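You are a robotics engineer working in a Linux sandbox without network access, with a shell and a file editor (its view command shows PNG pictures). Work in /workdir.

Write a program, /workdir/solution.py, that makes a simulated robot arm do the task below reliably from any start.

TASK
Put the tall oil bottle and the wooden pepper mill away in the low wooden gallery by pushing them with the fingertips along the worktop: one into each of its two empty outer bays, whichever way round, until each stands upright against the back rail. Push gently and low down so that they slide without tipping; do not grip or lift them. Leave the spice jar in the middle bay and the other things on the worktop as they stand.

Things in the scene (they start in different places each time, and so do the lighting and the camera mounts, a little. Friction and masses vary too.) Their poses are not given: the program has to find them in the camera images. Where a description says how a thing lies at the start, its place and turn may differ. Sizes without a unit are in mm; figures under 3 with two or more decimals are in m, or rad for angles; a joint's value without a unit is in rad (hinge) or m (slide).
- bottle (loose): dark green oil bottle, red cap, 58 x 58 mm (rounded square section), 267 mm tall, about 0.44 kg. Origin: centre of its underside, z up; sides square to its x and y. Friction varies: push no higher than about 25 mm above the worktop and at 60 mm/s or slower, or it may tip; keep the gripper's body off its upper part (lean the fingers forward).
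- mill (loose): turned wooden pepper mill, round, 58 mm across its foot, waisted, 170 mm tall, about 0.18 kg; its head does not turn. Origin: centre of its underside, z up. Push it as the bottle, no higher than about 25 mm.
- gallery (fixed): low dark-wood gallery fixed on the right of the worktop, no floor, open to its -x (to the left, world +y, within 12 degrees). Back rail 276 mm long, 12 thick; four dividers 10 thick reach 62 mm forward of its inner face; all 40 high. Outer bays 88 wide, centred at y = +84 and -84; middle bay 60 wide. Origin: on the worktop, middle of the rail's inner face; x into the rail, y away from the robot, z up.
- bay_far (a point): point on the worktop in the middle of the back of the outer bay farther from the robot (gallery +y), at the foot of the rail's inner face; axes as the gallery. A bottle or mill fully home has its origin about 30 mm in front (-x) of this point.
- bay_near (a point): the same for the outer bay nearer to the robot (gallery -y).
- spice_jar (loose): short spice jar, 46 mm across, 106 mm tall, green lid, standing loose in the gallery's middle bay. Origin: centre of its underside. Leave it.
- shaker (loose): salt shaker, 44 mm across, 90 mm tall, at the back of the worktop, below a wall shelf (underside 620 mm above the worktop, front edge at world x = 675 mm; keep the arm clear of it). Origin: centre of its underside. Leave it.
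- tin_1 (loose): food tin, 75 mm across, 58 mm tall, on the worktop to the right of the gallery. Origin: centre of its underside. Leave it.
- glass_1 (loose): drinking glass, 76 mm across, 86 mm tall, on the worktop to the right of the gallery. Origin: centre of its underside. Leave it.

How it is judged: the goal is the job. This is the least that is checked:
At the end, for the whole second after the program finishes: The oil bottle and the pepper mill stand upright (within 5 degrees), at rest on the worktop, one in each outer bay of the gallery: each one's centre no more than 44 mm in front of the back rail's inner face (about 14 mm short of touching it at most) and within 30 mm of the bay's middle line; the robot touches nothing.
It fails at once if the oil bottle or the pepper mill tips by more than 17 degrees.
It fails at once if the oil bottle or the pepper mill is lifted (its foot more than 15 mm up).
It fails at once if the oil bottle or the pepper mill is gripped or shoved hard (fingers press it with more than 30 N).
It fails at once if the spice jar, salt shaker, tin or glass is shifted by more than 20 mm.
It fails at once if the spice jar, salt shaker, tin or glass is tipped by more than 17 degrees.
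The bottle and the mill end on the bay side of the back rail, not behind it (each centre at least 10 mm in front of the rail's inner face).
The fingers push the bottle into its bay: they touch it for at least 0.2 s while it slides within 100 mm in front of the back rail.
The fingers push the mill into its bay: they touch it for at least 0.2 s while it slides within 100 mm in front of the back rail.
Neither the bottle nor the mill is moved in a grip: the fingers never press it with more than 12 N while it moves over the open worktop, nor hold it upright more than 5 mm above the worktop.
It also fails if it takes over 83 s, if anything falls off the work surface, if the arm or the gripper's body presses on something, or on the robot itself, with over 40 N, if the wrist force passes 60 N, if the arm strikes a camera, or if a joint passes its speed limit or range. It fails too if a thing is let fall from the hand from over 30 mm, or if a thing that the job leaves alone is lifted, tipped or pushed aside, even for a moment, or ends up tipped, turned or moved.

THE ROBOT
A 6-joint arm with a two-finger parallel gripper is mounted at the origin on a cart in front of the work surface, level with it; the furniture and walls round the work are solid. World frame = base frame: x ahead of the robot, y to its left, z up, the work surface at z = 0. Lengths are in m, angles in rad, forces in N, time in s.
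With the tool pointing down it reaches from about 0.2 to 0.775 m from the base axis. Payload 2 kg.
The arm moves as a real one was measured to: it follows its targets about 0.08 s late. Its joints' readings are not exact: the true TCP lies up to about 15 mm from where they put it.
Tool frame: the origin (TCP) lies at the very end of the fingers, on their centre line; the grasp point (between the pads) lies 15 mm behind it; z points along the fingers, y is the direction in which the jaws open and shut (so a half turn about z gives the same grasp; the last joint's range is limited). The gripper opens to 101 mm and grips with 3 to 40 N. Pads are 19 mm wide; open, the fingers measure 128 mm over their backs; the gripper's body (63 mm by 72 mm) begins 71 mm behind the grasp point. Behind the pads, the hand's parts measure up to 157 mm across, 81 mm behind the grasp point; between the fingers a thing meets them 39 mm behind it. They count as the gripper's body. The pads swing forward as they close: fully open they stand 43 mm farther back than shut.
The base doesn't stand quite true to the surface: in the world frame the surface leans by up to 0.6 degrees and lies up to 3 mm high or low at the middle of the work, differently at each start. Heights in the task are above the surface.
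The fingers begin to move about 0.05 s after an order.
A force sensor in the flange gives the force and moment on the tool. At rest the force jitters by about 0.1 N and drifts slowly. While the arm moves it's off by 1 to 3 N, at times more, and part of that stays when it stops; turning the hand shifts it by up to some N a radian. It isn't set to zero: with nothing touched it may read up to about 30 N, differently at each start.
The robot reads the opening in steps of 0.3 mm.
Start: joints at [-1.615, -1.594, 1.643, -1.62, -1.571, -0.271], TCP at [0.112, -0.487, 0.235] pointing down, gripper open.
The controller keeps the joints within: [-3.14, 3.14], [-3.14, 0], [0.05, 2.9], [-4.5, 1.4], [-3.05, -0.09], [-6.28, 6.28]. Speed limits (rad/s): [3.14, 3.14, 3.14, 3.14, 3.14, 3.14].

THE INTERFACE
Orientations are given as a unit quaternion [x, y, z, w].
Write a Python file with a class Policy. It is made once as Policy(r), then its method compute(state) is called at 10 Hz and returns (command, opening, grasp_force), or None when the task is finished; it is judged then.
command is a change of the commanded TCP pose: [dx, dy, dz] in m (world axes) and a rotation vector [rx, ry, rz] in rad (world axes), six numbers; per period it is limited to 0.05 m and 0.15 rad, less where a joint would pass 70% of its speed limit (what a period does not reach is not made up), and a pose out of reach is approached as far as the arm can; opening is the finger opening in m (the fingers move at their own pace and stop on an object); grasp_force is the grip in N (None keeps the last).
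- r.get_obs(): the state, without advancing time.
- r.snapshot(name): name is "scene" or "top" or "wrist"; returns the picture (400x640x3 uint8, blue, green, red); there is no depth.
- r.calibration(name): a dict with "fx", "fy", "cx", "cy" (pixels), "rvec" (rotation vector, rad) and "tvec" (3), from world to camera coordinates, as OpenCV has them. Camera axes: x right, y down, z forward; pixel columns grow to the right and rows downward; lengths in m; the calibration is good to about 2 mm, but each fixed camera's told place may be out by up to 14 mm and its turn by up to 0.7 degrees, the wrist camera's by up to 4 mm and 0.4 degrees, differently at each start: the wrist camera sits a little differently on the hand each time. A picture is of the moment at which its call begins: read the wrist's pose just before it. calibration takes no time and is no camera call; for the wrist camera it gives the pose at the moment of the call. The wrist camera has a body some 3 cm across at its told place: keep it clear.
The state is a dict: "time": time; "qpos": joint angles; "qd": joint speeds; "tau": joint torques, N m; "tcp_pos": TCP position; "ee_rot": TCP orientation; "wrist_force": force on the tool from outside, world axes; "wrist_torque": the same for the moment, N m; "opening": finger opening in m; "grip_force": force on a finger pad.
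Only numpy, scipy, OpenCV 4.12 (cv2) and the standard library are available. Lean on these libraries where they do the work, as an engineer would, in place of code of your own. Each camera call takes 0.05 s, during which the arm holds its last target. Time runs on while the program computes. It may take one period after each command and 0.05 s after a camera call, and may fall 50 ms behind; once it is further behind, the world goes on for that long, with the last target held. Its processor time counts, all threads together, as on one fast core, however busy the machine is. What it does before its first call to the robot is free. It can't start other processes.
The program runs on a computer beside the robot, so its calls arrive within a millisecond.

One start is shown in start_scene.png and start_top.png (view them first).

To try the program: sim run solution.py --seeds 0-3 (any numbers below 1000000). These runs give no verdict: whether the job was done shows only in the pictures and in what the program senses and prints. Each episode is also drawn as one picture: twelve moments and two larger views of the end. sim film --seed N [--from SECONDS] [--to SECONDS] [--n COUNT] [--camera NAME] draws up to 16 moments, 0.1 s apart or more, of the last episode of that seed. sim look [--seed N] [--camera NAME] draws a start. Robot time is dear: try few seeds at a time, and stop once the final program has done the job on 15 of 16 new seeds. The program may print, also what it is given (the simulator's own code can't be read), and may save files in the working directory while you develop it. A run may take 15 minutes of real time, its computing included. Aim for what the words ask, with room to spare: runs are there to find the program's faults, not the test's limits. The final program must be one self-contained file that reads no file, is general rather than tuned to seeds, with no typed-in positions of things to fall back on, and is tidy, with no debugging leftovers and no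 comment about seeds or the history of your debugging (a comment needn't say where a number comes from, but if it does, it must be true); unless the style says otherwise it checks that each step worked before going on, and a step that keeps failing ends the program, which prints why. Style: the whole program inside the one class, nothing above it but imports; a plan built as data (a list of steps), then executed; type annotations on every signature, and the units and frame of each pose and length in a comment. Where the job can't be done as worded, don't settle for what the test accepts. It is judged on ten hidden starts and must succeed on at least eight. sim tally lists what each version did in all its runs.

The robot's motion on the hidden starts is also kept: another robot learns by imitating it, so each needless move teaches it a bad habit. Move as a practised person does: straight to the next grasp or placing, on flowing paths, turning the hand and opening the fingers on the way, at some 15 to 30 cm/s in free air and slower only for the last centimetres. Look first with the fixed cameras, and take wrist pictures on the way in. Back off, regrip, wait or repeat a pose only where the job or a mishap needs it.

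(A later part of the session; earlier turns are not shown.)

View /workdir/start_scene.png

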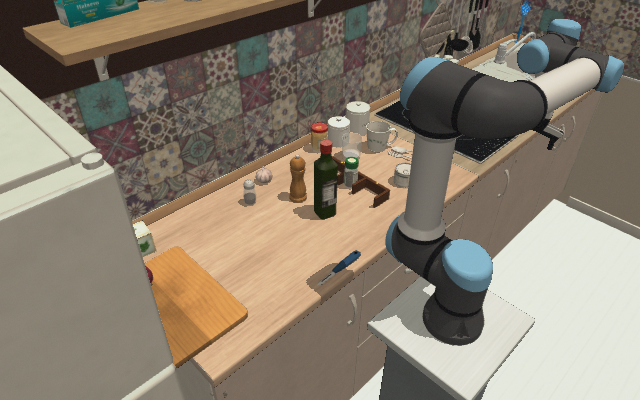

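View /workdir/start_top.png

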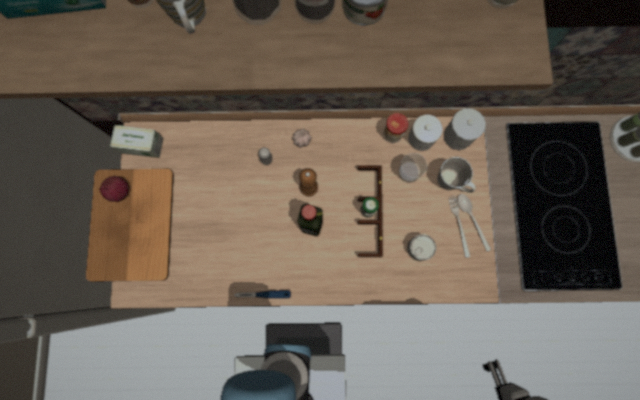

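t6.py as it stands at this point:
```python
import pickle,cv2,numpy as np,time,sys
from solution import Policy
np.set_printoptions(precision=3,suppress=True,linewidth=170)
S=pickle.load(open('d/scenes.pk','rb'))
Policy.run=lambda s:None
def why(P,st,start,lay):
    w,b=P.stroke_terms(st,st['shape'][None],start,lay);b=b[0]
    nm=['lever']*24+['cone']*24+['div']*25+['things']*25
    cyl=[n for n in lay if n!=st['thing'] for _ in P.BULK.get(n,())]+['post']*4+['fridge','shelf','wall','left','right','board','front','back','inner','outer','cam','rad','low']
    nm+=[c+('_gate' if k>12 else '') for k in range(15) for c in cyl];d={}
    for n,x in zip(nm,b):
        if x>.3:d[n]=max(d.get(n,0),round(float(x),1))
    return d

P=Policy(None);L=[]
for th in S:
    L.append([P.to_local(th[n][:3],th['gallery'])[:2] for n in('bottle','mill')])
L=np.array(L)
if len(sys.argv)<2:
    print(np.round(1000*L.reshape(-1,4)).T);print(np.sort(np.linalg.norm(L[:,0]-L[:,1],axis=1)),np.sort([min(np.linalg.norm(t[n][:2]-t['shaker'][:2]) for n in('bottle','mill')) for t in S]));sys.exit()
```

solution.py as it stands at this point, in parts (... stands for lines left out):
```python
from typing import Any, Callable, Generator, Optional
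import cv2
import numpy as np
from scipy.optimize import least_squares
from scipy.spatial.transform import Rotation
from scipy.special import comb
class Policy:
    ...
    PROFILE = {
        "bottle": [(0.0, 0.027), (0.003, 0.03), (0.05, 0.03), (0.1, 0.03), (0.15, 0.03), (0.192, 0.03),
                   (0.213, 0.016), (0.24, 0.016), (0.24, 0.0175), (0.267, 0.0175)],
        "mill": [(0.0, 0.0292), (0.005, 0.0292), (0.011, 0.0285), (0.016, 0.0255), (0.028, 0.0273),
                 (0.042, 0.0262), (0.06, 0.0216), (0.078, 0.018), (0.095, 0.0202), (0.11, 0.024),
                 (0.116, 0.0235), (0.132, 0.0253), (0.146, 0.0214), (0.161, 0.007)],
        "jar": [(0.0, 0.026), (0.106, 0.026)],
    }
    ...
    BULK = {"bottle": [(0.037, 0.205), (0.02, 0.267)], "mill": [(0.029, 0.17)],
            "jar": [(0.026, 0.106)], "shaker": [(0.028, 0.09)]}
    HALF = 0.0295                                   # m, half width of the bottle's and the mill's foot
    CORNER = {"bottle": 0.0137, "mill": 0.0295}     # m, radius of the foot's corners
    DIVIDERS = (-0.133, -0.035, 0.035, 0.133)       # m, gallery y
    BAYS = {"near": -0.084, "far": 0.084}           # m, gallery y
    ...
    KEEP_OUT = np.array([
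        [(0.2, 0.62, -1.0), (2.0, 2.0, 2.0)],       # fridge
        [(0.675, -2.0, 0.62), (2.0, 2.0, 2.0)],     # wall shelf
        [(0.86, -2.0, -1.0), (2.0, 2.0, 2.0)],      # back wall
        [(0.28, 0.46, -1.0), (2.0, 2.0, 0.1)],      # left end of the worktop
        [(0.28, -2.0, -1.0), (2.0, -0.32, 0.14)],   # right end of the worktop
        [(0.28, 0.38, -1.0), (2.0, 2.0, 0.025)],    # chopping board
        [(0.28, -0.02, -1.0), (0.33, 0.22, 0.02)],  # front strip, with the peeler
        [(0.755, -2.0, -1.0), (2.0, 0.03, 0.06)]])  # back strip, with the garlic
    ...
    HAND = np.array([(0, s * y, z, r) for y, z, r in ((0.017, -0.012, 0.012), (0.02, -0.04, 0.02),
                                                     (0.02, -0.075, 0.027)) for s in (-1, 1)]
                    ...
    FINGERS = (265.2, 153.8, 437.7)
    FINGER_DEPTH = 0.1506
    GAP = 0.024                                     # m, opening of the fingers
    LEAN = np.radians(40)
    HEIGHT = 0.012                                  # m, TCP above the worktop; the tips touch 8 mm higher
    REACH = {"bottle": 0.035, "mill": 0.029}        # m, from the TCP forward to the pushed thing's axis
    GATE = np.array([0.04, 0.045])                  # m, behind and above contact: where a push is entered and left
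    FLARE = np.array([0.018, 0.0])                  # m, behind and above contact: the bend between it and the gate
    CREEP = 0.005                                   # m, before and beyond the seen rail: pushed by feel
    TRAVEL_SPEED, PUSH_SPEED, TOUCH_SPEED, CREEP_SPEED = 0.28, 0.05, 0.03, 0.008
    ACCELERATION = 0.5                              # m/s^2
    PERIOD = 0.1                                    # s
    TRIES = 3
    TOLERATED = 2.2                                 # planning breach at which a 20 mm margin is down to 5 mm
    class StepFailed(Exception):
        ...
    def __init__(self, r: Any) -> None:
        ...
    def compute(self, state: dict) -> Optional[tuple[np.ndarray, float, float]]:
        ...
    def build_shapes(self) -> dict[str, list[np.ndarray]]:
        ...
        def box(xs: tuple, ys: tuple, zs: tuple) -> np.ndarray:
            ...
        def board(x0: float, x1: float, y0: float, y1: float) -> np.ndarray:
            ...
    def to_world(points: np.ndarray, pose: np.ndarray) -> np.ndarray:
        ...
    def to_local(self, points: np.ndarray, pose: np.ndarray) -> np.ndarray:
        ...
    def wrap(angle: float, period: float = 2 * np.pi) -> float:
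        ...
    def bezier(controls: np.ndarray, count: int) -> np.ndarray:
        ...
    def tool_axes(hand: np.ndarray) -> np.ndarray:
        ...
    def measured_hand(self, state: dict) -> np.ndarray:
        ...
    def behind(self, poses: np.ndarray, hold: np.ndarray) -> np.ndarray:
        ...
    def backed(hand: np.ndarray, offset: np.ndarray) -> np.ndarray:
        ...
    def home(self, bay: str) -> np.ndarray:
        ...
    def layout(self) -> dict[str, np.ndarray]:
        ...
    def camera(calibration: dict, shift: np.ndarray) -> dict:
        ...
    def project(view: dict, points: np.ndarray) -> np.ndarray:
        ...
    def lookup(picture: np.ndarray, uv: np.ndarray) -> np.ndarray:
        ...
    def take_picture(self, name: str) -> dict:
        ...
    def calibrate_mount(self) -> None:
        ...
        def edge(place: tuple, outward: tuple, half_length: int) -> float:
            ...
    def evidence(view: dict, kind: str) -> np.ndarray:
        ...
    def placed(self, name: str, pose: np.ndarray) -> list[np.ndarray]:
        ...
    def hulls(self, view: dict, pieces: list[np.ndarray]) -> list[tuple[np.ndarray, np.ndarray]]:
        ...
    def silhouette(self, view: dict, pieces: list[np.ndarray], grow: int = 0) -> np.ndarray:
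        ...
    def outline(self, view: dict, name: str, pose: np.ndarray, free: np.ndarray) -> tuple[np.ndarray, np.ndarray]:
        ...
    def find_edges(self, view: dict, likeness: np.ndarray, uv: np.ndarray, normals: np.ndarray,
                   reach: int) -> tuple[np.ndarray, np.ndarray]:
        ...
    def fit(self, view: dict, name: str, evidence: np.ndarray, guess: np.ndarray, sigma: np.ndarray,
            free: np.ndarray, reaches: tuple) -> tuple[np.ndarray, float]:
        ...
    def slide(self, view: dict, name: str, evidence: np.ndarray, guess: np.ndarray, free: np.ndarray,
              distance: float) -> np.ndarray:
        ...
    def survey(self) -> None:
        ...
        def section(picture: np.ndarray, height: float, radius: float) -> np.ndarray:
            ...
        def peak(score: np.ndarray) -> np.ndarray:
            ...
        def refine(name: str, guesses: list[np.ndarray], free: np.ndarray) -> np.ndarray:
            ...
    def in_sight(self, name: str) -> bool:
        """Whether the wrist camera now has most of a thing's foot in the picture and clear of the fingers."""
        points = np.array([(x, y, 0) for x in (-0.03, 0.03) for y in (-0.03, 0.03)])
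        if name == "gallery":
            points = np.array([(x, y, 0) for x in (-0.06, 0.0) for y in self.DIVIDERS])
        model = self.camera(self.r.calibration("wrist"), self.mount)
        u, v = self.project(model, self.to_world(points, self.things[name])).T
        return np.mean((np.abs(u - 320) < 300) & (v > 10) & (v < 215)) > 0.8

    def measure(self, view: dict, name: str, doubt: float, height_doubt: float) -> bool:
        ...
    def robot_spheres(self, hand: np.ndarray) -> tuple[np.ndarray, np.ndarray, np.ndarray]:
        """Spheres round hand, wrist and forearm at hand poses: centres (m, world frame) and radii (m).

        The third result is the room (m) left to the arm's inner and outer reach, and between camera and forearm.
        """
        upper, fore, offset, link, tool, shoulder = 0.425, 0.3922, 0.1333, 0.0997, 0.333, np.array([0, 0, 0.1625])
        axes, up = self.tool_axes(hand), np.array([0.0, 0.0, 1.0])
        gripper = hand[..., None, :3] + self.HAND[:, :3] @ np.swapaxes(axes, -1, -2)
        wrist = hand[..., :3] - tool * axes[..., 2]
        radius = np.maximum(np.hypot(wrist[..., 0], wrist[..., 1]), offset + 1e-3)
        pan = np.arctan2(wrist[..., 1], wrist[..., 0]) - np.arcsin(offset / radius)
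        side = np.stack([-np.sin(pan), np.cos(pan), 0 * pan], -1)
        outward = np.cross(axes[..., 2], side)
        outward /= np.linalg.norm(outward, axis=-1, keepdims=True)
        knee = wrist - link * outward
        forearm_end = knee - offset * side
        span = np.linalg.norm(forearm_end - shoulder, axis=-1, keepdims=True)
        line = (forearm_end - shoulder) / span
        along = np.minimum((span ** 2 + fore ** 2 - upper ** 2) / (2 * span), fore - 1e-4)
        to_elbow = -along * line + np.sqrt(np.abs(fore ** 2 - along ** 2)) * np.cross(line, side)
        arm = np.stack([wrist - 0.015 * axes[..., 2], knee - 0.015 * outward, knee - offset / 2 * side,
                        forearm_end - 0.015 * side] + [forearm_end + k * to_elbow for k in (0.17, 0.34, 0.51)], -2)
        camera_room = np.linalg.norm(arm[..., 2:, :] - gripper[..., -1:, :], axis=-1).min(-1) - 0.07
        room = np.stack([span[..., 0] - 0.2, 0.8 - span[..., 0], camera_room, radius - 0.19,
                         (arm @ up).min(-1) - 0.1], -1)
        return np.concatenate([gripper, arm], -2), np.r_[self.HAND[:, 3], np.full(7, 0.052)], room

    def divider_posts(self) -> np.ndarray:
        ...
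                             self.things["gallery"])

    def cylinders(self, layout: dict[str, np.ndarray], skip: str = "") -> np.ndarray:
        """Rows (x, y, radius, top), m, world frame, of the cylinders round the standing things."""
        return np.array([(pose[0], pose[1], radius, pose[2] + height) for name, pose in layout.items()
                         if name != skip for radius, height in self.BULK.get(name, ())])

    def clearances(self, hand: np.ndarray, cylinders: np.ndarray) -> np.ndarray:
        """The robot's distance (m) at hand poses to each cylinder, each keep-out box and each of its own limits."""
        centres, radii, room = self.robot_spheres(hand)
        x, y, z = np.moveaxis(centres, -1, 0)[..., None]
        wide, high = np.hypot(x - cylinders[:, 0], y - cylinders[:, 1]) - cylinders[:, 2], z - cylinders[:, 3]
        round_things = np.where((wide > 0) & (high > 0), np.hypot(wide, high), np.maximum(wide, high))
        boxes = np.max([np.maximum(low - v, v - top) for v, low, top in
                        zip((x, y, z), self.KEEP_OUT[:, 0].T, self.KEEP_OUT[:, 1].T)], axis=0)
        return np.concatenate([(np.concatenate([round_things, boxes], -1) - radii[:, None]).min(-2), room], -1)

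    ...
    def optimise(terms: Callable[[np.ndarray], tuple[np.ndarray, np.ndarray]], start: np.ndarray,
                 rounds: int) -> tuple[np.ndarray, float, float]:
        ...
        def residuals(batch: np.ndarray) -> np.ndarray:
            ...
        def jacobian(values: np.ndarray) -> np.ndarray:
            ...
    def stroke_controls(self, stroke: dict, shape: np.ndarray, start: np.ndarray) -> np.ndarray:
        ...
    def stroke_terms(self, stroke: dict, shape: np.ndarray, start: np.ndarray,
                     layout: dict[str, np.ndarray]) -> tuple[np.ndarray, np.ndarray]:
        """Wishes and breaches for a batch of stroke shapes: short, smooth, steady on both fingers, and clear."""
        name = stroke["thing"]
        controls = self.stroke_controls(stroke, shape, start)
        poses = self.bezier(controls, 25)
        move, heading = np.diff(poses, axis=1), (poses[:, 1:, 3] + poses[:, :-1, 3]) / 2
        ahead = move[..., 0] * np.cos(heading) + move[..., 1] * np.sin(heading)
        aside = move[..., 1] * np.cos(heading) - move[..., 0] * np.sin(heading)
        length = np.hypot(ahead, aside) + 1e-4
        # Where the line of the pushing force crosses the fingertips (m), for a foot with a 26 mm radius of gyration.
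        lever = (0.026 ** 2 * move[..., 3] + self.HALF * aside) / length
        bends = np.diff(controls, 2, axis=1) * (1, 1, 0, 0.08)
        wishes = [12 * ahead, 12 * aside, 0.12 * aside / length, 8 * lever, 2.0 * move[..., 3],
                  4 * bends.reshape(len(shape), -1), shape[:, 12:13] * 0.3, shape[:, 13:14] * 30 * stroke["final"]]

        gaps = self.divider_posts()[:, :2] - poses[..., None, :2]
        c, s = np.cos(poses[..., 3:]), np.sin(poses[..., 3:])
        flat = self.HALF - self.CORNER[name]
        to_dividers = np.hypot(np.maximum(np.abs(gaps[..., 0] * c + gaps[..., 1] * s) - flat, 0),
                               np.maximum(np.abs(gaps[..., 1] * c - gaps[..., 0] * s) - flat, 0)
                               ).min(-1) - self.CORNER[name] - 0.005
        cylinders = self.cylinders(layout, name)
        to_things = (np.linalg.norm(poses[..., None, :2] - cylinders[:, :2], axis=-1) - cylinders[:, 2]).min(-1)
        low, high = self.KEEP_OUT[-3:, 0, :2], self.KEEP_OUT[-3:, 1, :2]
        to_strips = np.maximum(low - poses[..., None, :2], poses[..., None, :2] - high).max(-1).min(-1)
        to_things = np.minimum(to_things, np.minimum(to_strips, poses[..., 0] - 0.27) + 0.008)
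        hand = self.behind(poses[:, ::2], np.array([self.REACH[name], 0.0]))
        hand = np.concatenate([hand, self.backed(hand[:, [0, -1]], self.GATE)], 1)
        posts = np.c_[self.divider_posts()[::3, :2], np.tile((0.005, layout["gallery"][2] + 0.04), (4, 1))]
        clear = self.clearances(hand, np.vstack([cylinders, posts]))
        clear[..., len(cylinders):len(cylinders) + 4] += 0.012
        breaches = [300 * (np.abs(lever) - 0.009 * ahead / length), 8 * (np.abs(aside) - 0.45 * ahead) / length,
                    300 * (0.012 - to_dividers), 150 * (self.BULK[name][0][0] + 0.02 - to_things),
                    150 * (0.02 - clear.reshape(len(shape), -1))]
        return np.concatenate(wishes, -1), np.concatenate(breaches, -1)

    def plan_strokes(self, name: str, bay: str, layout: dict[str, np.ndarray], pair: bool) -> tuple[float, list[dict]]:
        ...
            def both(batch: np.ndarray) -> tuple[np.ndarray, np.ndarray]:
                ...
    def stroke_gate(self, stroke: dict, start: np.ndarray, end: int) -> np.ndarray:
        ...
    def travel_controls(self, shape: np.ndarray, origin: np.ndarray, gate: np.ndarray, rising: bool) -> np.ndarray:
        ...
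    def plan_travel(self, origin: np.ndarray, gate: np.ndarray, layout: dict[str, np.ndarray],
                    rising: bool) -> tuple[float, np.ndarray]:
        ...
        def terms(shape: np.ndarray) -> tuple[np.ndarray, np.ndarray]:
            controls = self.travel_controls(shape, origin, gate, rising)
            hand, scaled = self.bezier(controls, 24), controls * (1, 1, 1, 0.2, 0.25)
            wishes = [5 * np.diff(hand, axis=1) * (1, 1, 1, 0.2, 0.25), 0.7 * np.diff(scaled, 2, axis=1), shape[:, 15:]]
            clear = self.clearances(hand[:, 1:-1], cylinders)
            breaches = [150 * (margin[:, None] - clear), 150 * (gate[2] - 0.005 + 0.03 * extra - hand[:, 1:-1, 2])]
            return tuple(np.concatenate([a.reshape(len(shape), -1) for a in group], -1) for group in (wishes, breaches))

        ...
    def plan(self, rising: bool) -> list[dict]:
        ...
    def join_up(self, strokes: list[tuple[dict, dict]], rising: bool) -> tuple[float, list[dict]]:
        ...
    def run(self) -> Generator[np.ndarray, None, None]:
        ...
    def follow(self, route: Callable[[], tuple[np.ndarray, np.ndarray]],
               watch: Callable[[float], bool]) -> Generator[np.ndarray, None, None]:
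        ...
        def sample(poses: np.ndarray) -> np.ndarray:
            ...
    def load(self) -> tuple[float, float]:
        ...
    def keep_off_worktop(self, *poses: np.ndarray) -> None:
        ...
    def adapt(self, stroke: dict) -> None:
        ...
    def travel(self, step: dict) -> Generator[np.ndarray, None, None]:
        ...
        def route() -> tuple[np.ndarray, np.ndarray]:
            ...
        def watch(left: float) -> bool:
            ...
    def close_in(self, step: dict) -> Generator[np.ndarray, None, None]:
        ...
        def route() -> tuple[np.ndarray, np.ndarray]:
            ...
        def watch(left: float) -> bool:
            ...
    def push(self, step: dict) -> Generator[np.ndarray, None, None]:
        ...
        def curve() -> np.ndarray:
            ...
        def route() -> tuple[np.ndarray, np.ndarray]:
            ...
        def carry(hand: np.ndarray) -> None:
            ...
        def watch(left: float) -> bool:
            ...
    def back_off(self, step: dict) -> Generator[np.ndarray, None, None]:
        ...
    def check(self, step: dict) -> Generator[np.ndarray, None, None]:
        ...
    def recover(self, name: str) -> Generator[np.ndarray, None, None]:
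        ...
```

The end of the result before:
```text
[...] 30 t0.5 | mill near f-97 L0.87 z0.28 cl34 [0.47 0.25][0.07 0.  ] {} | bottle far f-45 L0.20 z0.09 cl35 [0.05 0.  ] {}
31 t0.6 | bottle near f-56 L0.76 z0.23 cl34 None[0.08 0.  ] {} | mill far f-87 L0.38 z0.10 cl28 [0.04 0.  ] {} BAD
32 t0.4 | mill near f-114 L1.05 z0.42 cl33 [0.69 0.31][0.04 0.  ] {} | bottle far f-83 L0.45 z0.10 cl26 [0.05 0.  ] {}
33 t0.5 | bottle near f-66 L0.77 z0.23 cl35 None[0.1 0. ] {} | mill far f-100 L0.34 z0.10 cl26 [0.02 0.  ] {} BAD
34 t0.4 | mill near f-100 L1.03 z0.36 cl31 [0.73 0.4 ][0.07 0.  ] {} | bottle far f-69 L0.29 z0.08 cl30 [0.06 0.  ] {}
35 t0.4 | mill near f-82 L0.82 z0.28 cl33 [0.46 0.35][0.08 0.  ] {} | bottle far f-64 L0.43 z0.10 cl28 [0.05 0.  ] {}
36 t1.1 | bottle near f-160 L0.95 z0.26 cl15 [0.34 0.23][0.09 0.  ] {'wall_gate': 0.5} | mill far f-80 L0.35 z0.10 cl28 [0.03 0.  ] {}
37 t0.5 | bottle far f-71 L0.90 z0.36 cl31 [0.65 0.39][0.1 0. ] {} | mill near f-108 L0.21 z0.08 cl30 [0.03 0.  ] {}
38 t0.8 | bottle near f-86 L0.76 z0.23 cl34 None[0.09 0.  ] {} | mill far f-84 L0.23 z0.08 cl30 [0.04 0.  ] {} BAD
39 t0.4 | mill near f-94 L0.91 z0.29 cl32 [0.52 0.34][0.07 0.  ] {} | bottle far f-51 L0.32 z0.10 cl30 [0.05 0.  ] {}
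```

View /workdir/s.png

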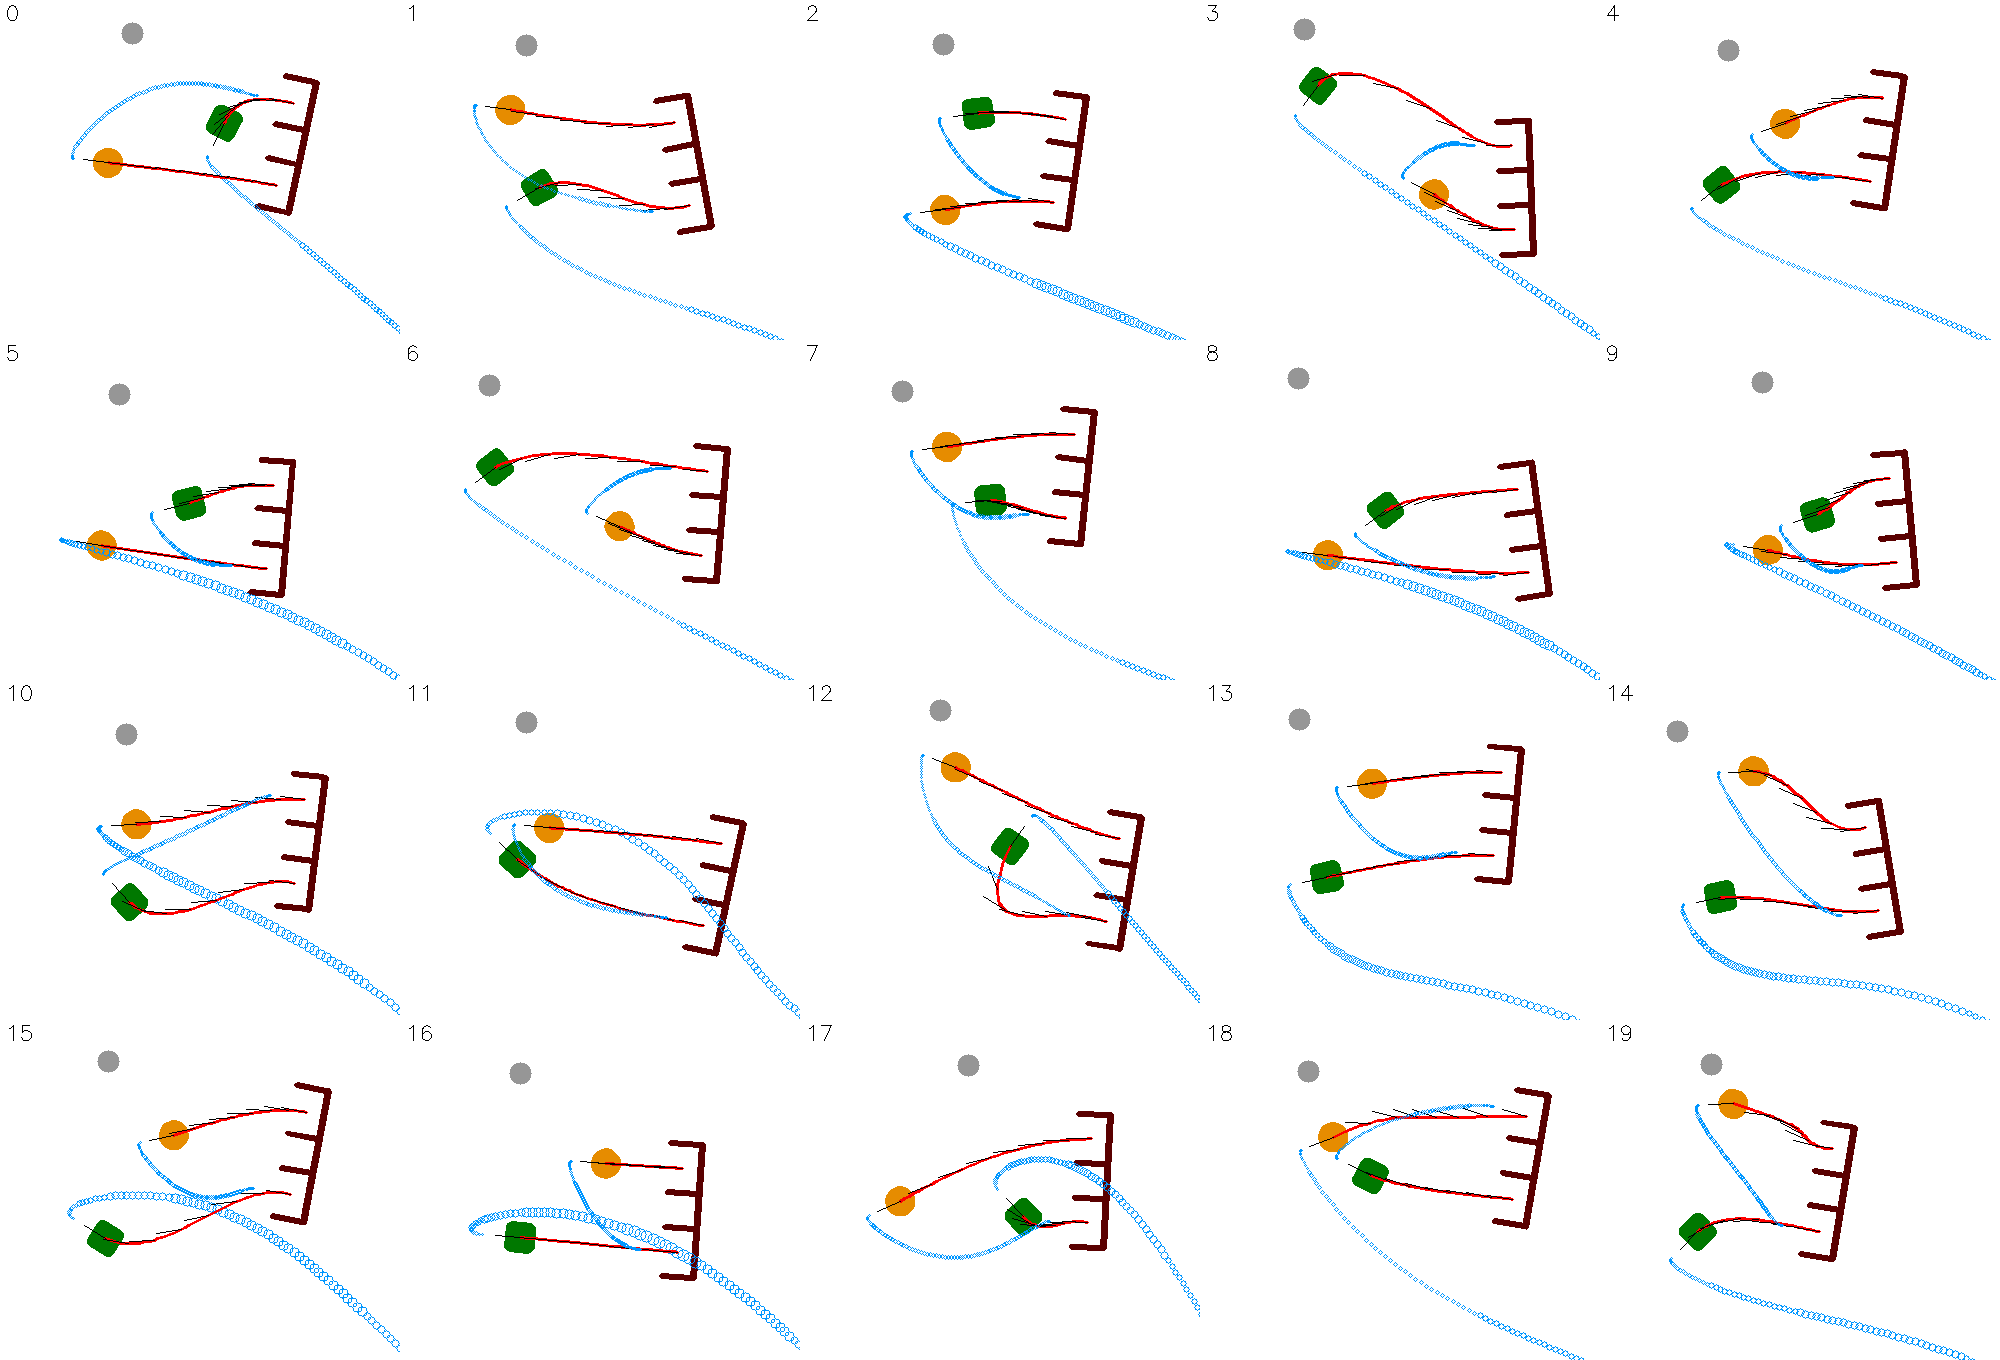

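```bash
cd /workdir; python3 - <<'E'
s=open('solution.py').read()
def rep(a,b):
    global s
    assert a in s,a
    s=s.replace(a,b)
rep('''        arm = np.stack([wrist - 0.015 * axes[..., 2], knee - 0.015 * outward, knee - offset / 2 * side,
                        forearm_end - 0.015 * side] + [forearm_end + k * to_elbow for k in (0.17, 0.34, 0.51)], -2)
''','''        elbow = forearm_end + to_elbow
        arm = np.stack([wrist - 0.015 * axes[..., 2], knee - 0.015 * outward, knee - offset / 2 * side,
                        forearm_end - 0.015 * side] + [forearm_end + k * to_elbow for k in (0.17, 0.34, 0.51, 0.68)]
                       + [elbow - 0.15 * to_elbow, elbow, elbow + offset / 2 * side, elbow + offset * side,
                          0.82 * elbow + 0.18 * shoulder + offset * side], -2)
''')
rep("np.r_[self.HAND[:, 3], np.full(7, 0.052)], room","np.r_[self.HAND[:, 3], [0.052] * 8, [0.072] * 5], room")
rep("Spheres round hand, wrist and forearm at","Spheres round the hand and the arm at")
rep('''radius - 0.19,
                         (arm @ up).min(-1) - 0.1], -1)''','''radius - 0.19], -1)''')
rep('''axes, up = self.tool_axes(hand), np.array([0.0, 0.0, 1.0])''','''axes = self.tool_axes(hand)''')
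rep('''    def clearances(self, hand: np.ndarray, cylinders: np.ndarray) -> np.ndarray:
        """The robot's distance (m) at hand poses to each cylinder, each keep-out box and each of its own limits."""
        centres, radii, room = self.robot_spheres(hand)
''','''    def clearances(self, hand: np.ndarray, cylinders: np.ndarray, pushed: str = "") -> np.ndarray:
        """The robot's distance (m) at hand poses to each cylinder, each keep-out box and each of its own limits,
        and the arm's distance to the top of the thing that is being pushed."""
        centres, radii, room = self.robot_spheres(hand)
        if pushed:
            radius, height = self.BULK[pushed][-1]
            top = self.backed(hand, np.array([-self.REACH[pushed], height - self.HEIGHT - radius / 2]))[..., None, :3]
            to_top = (np.linalg.norm(centres - top, axis=-1) - radii - radius)[..., len(self.HAND):]
            room = np.concatenate([room, to_top.min(-1, keepdims=True)], -1)
''')
rep("np.vstack([cylinders, posts]))","np.vstack([cylinders, posts]), name)")
rep('''                  4 * bends.reshape(len(shape), -1), shape[:, 12:13] * 0.3, shape[:, 13:14] * 30 * stroke["final"]]
''','''                  4 * bends.reshape(len(shape), -1), 0.3 * shape[:, 12:13], 30 * shape[:, 13:14] * stroke["final"],
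                  300 * np.maximum(np.abs(lever) - 0.009 * ahead / length, 0),
                  8 * np.maximum(np.abs(aside) - 0.45 * ahead, 0) / length]
''')
rep('''[300 * (np.abs(lever) - 0.009 * ahead / length), 8 * (np.abs(aside) - 0.45 * ahead) / length,
                    300 * (0.012''','''[300 * (0.012''')
rep('''            clear = self.clearances(hand[:, 1:-1], cylinders)
''','''            if not rising:                          # on the way, the gallery should pass through the wrist picture
                towards = (layout["gallery"][:3] - hand[:, 8:19, None, :3]) @ self.tool_axes(hand[:, 8:19])
                up, across, depth = np.moveaxis(towards[:, :, 0] - self.HAND[-1, :3], -1, 0)
                outside = np.maximum(np.abs([up / depth + 0.2, across / depth]).T - (0.1, 0.42), 0)
                wishes.append(6 * np.linalg.norm(outside, axis=-1).min(0))
            clear = self.clearances(hand[:, 1:-1], cylinders)
''')
rep("(v < 215)) > 0.8","(v < 215)) > 0.7")
open('solution.py','w').write(s)
s=open('t6.py').read()
rep("['lever']*24+['cone']*24+","");rep("'low']","'top']")
rep("    return d","    d['lev']=round(float(w[0,-48:-24].max()),1);d['cone']=round(float(w[0,-24:].max()),1)\n    return {k:v for k,v in d.items() if v>.3}")
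open('t6.py','w').write(s)
E
OMP_NUM_THREADS=1 python3 t7.py 0 340 | cut -c1-330
```

View /workdir/s.png

```text
0 t0.6 | bottle far f-27 L0.67 z0.23 cl35 None[0.21 0.  ] {} | mill near f-97 L0.46 z0.10 cl28 [0.05 0.  ] {} BAD
12 t1.3 | bottle near f-216 L0.69 z0.23 cl35 [0.18 0.18][0.13 0.  ] {'mill': 0.6} | mill far f-111 L0.48 z0.09 cl19 [0.05 0.  ] {} BAD
24 t8.1 | mill near f-101 L0.85 z0.27 cl35 [0.28 0.04][0.1 0. ] {} | bottle far f-38 L0.24 z0.09 cl35 [0.1 0. ] {'div': 0.9, 'things': 1.8, 'shaker': 1.7, 'back': 0.5, 'lev': 2.5, 'cone': 0.4} BAD
40 t2.0 | mill near f-118 L0.99 z0.28 cl33 [0.46 0.2 ][0.12 0.  ] {} | bottle far f-60 L0.28 z0.09 cl33 [0.07 0.  ] {'div': 0.8, 'shaker': 2.0, 'back': 0.7, 'top': 0.5, 'lev': 1.0} BAD
41 t0.7 | mill near f-81 L0.77 z0.29 cl32 [0.41 0.15][0.14 0.  ] {} | bottle far f-111 L0.30 z0.10 cl19 [0.06 0.  ] {'back': 2.1, 'top_gate': 0.4} BAD
42 t1.3 | mill near f-86 L0.82 z0.28 cl33 [0.48 0.2 ][0.12 0.  ] {} | bottle far f-19 L0.34 z0.09 cl35 [0.12 0.  ] {'things': 1.5, 'lev': 1.1, 'cone': 0.6} BAD
43 t2.4 | mill near f-120 L0.93 z0.30 cl26 [0.67 0.45][0.17 0.  ] {'bottle': 1.2, 'lev': 0.7} | bottle far f-66 L0.56 z0.21 cl27 [0.06 0.  ] {} BAD
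47 t2.5 | mill far f-62 L0.72 z0.23 cl23 [0.41 0.2 ][0.07 0.  ] {} | bottle near f-117 L0.47 z0.14 cl25 [0.08 0.  ] {'top': 0.5, 'top_gate': 1.1} BAD
52 FAIL {'gallery': array([ 0.53 , -0.181,  0.   , -1.563]), 'shaker': array([0.72 , 0.159, 0.   , 0.   ]), 'bottle': array([0.671, 0.023, 0.   , 0.025]), 'mill': array([0.476, 0.193, 0.   , 1.407])}
53 t1.3 | bottle near f-118 L1.11 z0.34 cl26 [0.64 0.26][0.08 0.  ] {'top': 0.4, 'front': 0.5, 'top_gate': 1.1} | mill far f-105 L0.45 z0.09 cl19 [0.09 0.  ] {} BAD
62 t1.2 | mill far f-90 L0.97 z0.28 cl32 [0.64 0.43][0.08 0.  ] {'bottle': 0.4, 'post': 1.3} | bottle near f-116 L0.29 z0.08 cl30 [0.07 0.  ] {'top': 0.4} BAD
65 t1.1 | mill far f-71 L0.99 z0.36 cl30 [0.67 0.36][0.07 0.  ] {'bottle': 0.7, 'post': 1.4} | bottle near f-102 L0.22 z0.08 cl33 [0.08 0.  ] {} BAD
93 FAIL {'gallery': array([ 0.485, -0.106,  0.   , -1.365]), 'shaker': array([0.761, 0.116, 0.   , 0.   ]), 'bottle': array([0.452, 0.025, 0.   , 0.267]), 'mill': array([0.598, 0.144, 0.   , 0.95 ])}
96 t2.2 | bottle far f-40 L0.64 z0.23 cl35 [0.3  0.18][0.16 0.  ] {} | mill near f-130 L0.43 z0.19 cl21 [0.1 0. ] {} BAD
99 FAIL {'gallery': array([ 0.482, -0.231,  0.   , -1.617]), 'shaker': array([0.739, 0.123, 0.   , 0.   ]), 'bottle': array([0.663, 0.017, 0.   , 1.216]), 'mill': array([ 0.421, -0.007,  0.   ,  1.103])}
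100 FAIL {'gallery': array([ 0.487, -0.17 ,  0.   , -1.537]), 'shaker': array([0.762, 0.156, 0.   , 0.   ]), 'bottle': array([0.679, 0.056, 0.   , 1.211]), 'mill': array([0.543, 0.209, 0.   , 1.536])}
102 t2.4 | bottle far f-39 L0.83 z0.23 cl34 [0.46 0.34][0.09 0.  ] {} | mill near f-264 L0.59 z0.25 cl23 [0.34 0.  ] {'lev': 0.4} BAD
104 t7.4 | bottle near f-198 L0.73 z0.23 cl15 None[0.22 0.  ] {'wall_gate': 0.7} | bottle near f-111 L0.36 z0.20 cl21 [0.1 0. ] {} | mill far f-78 L0.28 z0.09 cl30 [0.06 0.  ] {} BAD
105 t0.9 | mill far f-70 L0.97 z0.31 cl38 [0.66 0.37][0.15 0.  ] {'shaker': 0.6, 'bottle': 1.0, 'post': 1.3} | bottle near f-126 L0.33 z0.10 cl30 [0.07 0.  ] {'top': 0.5} BAD
106 t7.0 | mill far f23 L0.55 z0.23 cl30 [0.13 0.13][0.26 0.  ] {} | mill far f-91 L0.35 z0.21 cl20 [0.08 0.  ] {} | bottle near f-73 L0.43 z0.09 cl27 [0.06 0.  ] {} BAD
108 t1.1 | bottle near f-100 L0.91 z0.33 cl32 [0.56 0.4 ][0.31 0.  ] {'div': 1.0, 'mill': 0.4, 'top': 0.5, 'post': 1.4, 'mill_gate': 0.4, 'lev': 0.7} | mill far f-59 L0.26 z0.09 cl17 [0.06 0.  ] {} BAD
109 FAIL {'gallery': array([ 0.518, -0.164,  0.   , -1.694]), 'shaker': array([0.773, 0.204, 0.   , 0.   ]), 'bottle': array([ 0.669, -0.058,  0.   ,  0.701]), 'mill': array([0.583, 0.069, 0.   , 0.172])}
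116 t9.4 | mill far f-77 L0.99 z0.32 cl35 [0.55 0.18][0.13 0.  ] {} | bottle near f-97 L0.29 z0.09 cl31 [0.07 0.  ] {'div': 1.6, 'front': 0.7, 'inner': 1.1, 'top_gate': 0.4, 'lev': 1.4, 'cone': 0.9} BAD
122 t9.0 | bottle near f-200 L0.68 z0.23 cl16 None[0.19 0.  ] {'wall_gate': 0.6} | bottle near f-103 L0.28 z0.16 cl30 [0.06 0.  ] {} | mill far f-88 L0.33 z0.08 cl23 [0.06 0.  ] {} BAD
131 t1.2 | mill near f-103 L1.11 z0.39 cl30 [0.72 0.37][0.07 0.  ] {} | bottle far f-38 L0.37 z0.09 cl35 [0.08 0.  ] {'things': 1.5, 'top': 0.5, 'lev': 1.1, 'cone': 1.4} BAD
141 t8.5 | mill near f-95 L0.89 z0.29 cl32 [0.65 0.34][0.09 0.  ] {} | bottle far f-29 L0.33 z0.08 cl35 [0.14 0.  ] {} | bottle far f-104 L0.20 z0.12 cl12 [0.2 0. ] {'div': 0.5, 'shaker': 2.1, 'top': 0.5, 'post': 0.6, 'shaker_gate': 1.2, 'top_gate': 0.4, 'lev': 1.8, 'cone': 0.8} BAD
146 t1.4 | bottle far f-53 L0.92 z0.28 cl32 [0.52 0.24][0.07 0.  ] {} | mill near f-137 L0.13 z0.09 cl33 [0.05 0.  ] {'post': 1.2, 'front': 1.3} BAD
150 t1.6 | bottle near f-155 L0.90 z0.28 cl9 [0.54 0.39][0.42 0.  ] {'top': 0.5, 'wall_gate': 1.7} | mill far f-75 L0.42 z0.09 cl30 [0.05 0.  ] {} BAD
160 FAIL {'gallery': array([ 0.471, -0.24 ,  0.   , -1.568]), 'shaker': array([0.749, 0.103, 0.   , 0.   ]), 'bottle': array([ 0.676, -0.063,  0.   ,  0.659]), 'mill': array([0.463, 0.072, 0.   , 1.352])}
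163 t2.1 | bottle far f-55 L0.85 z0.23 cl35 [0.43 0.36][0.07 0.  ] {} | mill near f-95 L0.23 z0.10 cl30 [0.07 0.  ] {} BAD
167 t1.7 | bottle near f-107 L0.92 z0.33 cl30 [0.67 0.14][0.12 0.  ] {'top': 0.5} | mill far f-116 L0.38 z0.10 cl19 [0.04 0.  ] {'back': 1.2, 'lev': 0.9} BAD
171 t2.1 | mill near f-250 L0.80 z0.23 cl27 [0.28 0.28][0.19 0.  ] {'wall': 0.4} | bottle far f-140 L0.54 z0.26 cl19 [0.08 0.  ] {} BAD
180 t11.4 | bottle near f-93 L0.78 z0.23 cl33 [0.31 0.1 ][0.08 0.  ] {'top': 0.5, 'mill': 0.7} | bottle near f-124 L0.06 z0.08 cl35 [0.06 0.  ] {'div': 1.3, 'mill': 2.1, 'top': 0.5, 'lev': 1.6} | mill far f-95 L0.25 z0.10 cl17 [0.08 0.  ] {'div': 0.7, 'shaker': 1.2, 'shaker_gate': 0.5, 'lev': 1.0} BAD
186 FAIL {'gallery': array([ 0.521, -0.169,  0.   , -1.414]), 'shaker': array([0.77, 0.17, 0.  , 0.  ]), 'bottle': array([ 0.668, -0.02 ,  0.   ,  0.799]), 'mill': array([0.537, 0.173, 0.   , 1.362])}
193 t0.7 | mill near f-91 L0.86 z0.28 cl34 [0.54 0.28][0.14 0.  ] {} | bottle far f-113 L0.33 z0.10 cl22 [0.07 0.  ] {'back': 1.9, 'top_gate': 0.5} BAD
195 t6.2 | bottle near f-212 L0.65 z0.23 cl35 None[0.15 0.  ] {} | bottle near f-118 L0.25 z0.15 cl22 [0.07 0.  ] {'top': 0.5} | mill far f-97 L0.46 z0.08 cl28 [0.08 0.  ] {} BAD
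209 t0.8 | mill near f-107 L0.81 z0.28 cl35 [0.33 0.07][0.08 0.  ] {} | bottle far f-116 L0.66 z0.28 cl21 [0.08 0.  ] {'top': 0.5, 'top_gate': 1.2} BAD
210 t2.9 | bottle far f-49 L0.73 z0.23 cl35 [0.23 0.14][0.09 0.  ] {'div': 1.5, 'mill': 0.8, 'jar': 0.4, 'post': 1.9, 'mill_gate': 0.6, 'lev': 0.9} | mill near f-123 L0.46 z0.22 cl16 [0.12 0.  ] {} BAD
225 FAIL {'gallery': array([ 0.528, -0.208,  0.   , -1.361]), 'shaker': array([0.736, 0.178, 0.   , 0.   ]), 'bottle': array([0.655, 0.024, 0.   , 1.146]), 'mill': array([0.505, 0.187, 0.   , 0.881])}
228 t0.9 | mill near f-90 L1.06 z0.36 cl36 [0.67 0.35][0.12 0.  ] {'post': 1.5} | bottle far f-93 L0.31 z0.09 cl18 [0.08 0.  ] {} BAD
235 t1.0 | mill far f-93 L1.01 z0.39 cl32 [0.36 0.16][0.09 0.  ] {'bottle': 0.5, 'post': 1.6} | bottle near f-129 L0.26 z0.09 cl30 [0.06 0.  ] {'top': 0.5} BAD
242 t2.0 | bottle far f-33 L0.70 z0.23 cl12 [0.29 0.12][0.22 0.  ] {'inner': 0.7, 'inner_gate': 1.2} | mill near f-122 L0.56 z0.27 cl19 [0.16 0.  ] {} BAD
243 t7.0 | bottle near f-202 L0.75 z0.23 cl26 None[0.16 0.  ] {} | bottle near f-119 L0.33 z0.20 cl20 [0.07 0.  ] {'top': 0.5} | mill far f-98 L0.36 z0.10 cl28 [0.05 0.  ] {} BAD
247 t1.1 | mill near f-65 L0.71 z0.23 cl34 [0.22 0.1 ][0.07 0.  ] {'div': 0.4, 'post': 1.8, 'bottle_gate': 0.4} | bottle far f-112 L0.54 z0.26 cl17 [0.1 0. ] {} BAD
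248 t0.9 | bottle near f-128 L1.12 z0.39 cl21 [0.62 0.25][0.16 0.  ] {'div': 1.1, 'top': 0.4, 'mill': 0.8, 'post': 1.3, 'lev': 0.4} | mill far f-51 L0.15 z0.08 cl18 [0.07 0.  ] {} BAD
249 t11.2 | mill far f-79 L0.84 z0.28 cl32 [0.34 0.09][0.09 0.  ] {} | bottle near f-58 L0.26 z0.09 cl20 [0.06 0.  ] {'top': 0.5} | bottle near f-114 L0.06 z0.08 cl35 [0.06 0.  ] {'div': 0.6, 'things': 1.0, 'front': 1.2, 'lev': 0.5} BAD
257 t2.5 | bottle far f-89 L0.80 z0.23 cl33 [0.28 0.07][0.08 0.  ] {'div': 1.3, 'things': 0.6, 'mill': 1.4, 'post': 1.8, 'mill_gate': 0.6, 'lev': 0.8} | mill near f-123 L0.34 z0.15 cl16 [0.06 0.  ] {'wall': 0.6, 'bottle': 0.6, 'lev': 0.5} BAD
258 FAIL {'gallery': array([ 0.496, -0.123,  0.   , -1.463]), 'shaker': array([0.728, 0.159, 0.   , 0.   ]), 'bottle': array([0.648, 0.086, 0.   , 0.834]), 'mill': array([0.512, 0.2  , 0.   , 0.635])}
264 t0.8 | mill far f-84 L0.97 z0.29 cl34 [0.3 0.1][0.15 0.  ] {'bottle': 0.6, 'post': 1.2} | bottle near f-150 L0.16 z0.09 cl33 [0.09 0.  ] {'top': 0.5} BAD
269 t11.2 | mill far f-112 L0.95 z0.27 cl35 [0.65 0.38][0.08 0.  ] {} | bottle near f-260 L0.36 z0.20 cl27 [0.08 0.  ] {} | bottle near f-113 L0.73 z0.25 cl28 [0.13 0.  ] {'top': 0.4} BAD
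271 t1.2 | mill near f-75 L0.81 z0.28 cl32 [0.37 0.15][0.15 0.  ] {'bottle': 0.4, 'post': 0.4} | bottle far f-65 L0.16 z0.08 cl25 [0.07 0.  ] {'div': 1.0, 'things': 0.7, 'lev': 1.2, 'cone': 0.6} BAD
273 t5.8 | mill near f-183 L0.75 z0.23 cl22 None[0.08 0.  ] {} | mill near f-109 L0.29 z0.18 cl29 [0.04 0.  ] {'post': 1.0, 'front': 1.1} | bottle far f-80 L0.39 z0.10 cl30 [0.06 0.  ] {'top': 0.4} BAD
274 t0.5 | bottle far f-26 L0.65 z0.23 cl35 [0.25 0.22][0.19 0.  ] {} | mill near f-80 L0.52 z0.10 cl27 [0.09 0.  ] {} BAD
275 t1.1 | mill far f-72 L0.85 z0.23 cl28 [0.35 0.22][0.11 0.  ] {'bottle': 1.0, 'post': 1.7} | bottle near f-145 L0.15 z0.08 cl27 [0.1 0. ] {'top': 0.5} BAD
285 FAIL {'gallery': array([ 0.455, -0.244,  0.   , -1.377]), 'shaker': array([0.723, 0.117, 0.   , 0.   ]), 'bottle': array([ 0.655, -0.023,  0.   ,  1.237]), 'mill': array([0.568, 0.126, 0.   , 0.864])}
289 t0.7 | mill near f-85 L0.98 z0.36 cl31 [0.68 0.39][0.08 0.  ] {'bottle': 0.4, 'post': 1.6} | bottle far f-84 L0.30 z0.10 cl18 [0.06 0.  ] {} BAD
290 t2.5 | bottle far f-73 L0.69 z0.23 cl33 [0.31 0.11][0.07 0.  ] {} | mill near f-84 L0.45 z0.14 cl27 [0.06 0.  ] {} BAD
299 FAIL {'gallery': array([ 0.543, -0.217,  0.   , -1.769]), 'shaker': array([0.77 , 0.174, 0.   , 0.   ]), 'bottle': array([ 0.547, -0.081,  0.   ,  0.277]), 'mill': array([ 0.68 , -0.096,  0.   ,  1.521])}
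310 t13.0 | bottle near f-73 L0.77 z0.23 cl35 [0.44 0.26][0.07 0.  ] {} | mill far f-82 L0.36 z0.09 cl15 [0.11 0.  ] {'div': 0.6, 'shaker': 2.2, 'shaker_gate': 0.7, 'lev': 2.6} BAD
311 t2.5 | bottle far f-33 L0.98 z0.40 cl34 [0.7 0.5][0.1 0. ] {'front': 1.0} | mill near f-83 L0.41 z0.10 cl27 [0.04 0.  ] {} BAD
313 t2.0 | bottle near f-208 L0.71 z0.23 cl17 None[0.21 0.  ] {'div': 0.5, 'jar': 2.0, 'post': 0.5, 'mill': 0.5, 'jar_gate': 0.4, 'lev': 0.6, 'cone': 0.8} | mill far f-60 L0.46 z0.20 cl23 [0.11 0.  ] {} BAD
318 FAIL {'gallery': array([ 0.575, -0.145,  0.   , -1.381]), 'shaker': array([0.727, 0.142, 0.   , 0.   ]), 'bottle': array([0.563, 0.2  , 0.   , 0.77 ]), 'mill': array([0.602, 0.111, 0.   , 0.873])}
322 t1.0 | mill far f-91 L0.96 z0.28 cl32 [0.59 0.35][0.1 0. ] {'bottle': 0.7, 'post': 1.4} | bottle near f-136 L0.19 z0.09 cl33 [0.08 0.  ] {'top': 0.5} BAD
325 t1.4 | bottle near f-125 L1.02 z0.29 cl18 [0.69 0.45][0.14 0.  ] {'top': 0.5, 'top_gate': 2.0} | mill far f-104 L0.38 z0.10 cl27 [0.05 0.  ] {} BAD
326 t2.3 | mill far f-76 L0.71 z0.23 cl33 [0.35 0.15][0.17 0.  ] {} | bottle near f-129 L0.54 z0.26 cl20 [0.08 0.  ] {'top': 0.4, 'top_gate': 0.7} BAD
328 FAIL {'gallery': array([ 0.481, -0.146,  0.   , -1.579]), 'shaker': array([0.768, 0.111, 0.   , 0.   ]), 'bottle': array([ 0.669, -0.001,  0.   ,  0.92 ]), 'mill': array([0.415, 0.146, 0.   , 1.089])}
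330 t2.2 | bottle far f-46 L0.68 z0.23 cl35 [0.33 0.1 ][0.1 0. ] {} | mill near f-108 L0.51 z0.19 cl24 [0.09 0.  ] {} BAD
334 t1.3 | mill near f-89 L1.05 z0.38 cl30 [0.72 0.38][0.12 0.  ] {'post': 1.2} | bottle far f-90 L0.36 z0.10 cl18 [0.07 0.  ] {} BAD
335 t6.3 | mill near f-227 L0.71 z0.23 cl20 None[0.11 0.  ] {} | mill near f-110 L0.41 z0.20 cl22 [0.18 0.  ] {} | bottle far f-47 L0.42 z0.09 cl35 [0.07 0.  ] {} BAD
```

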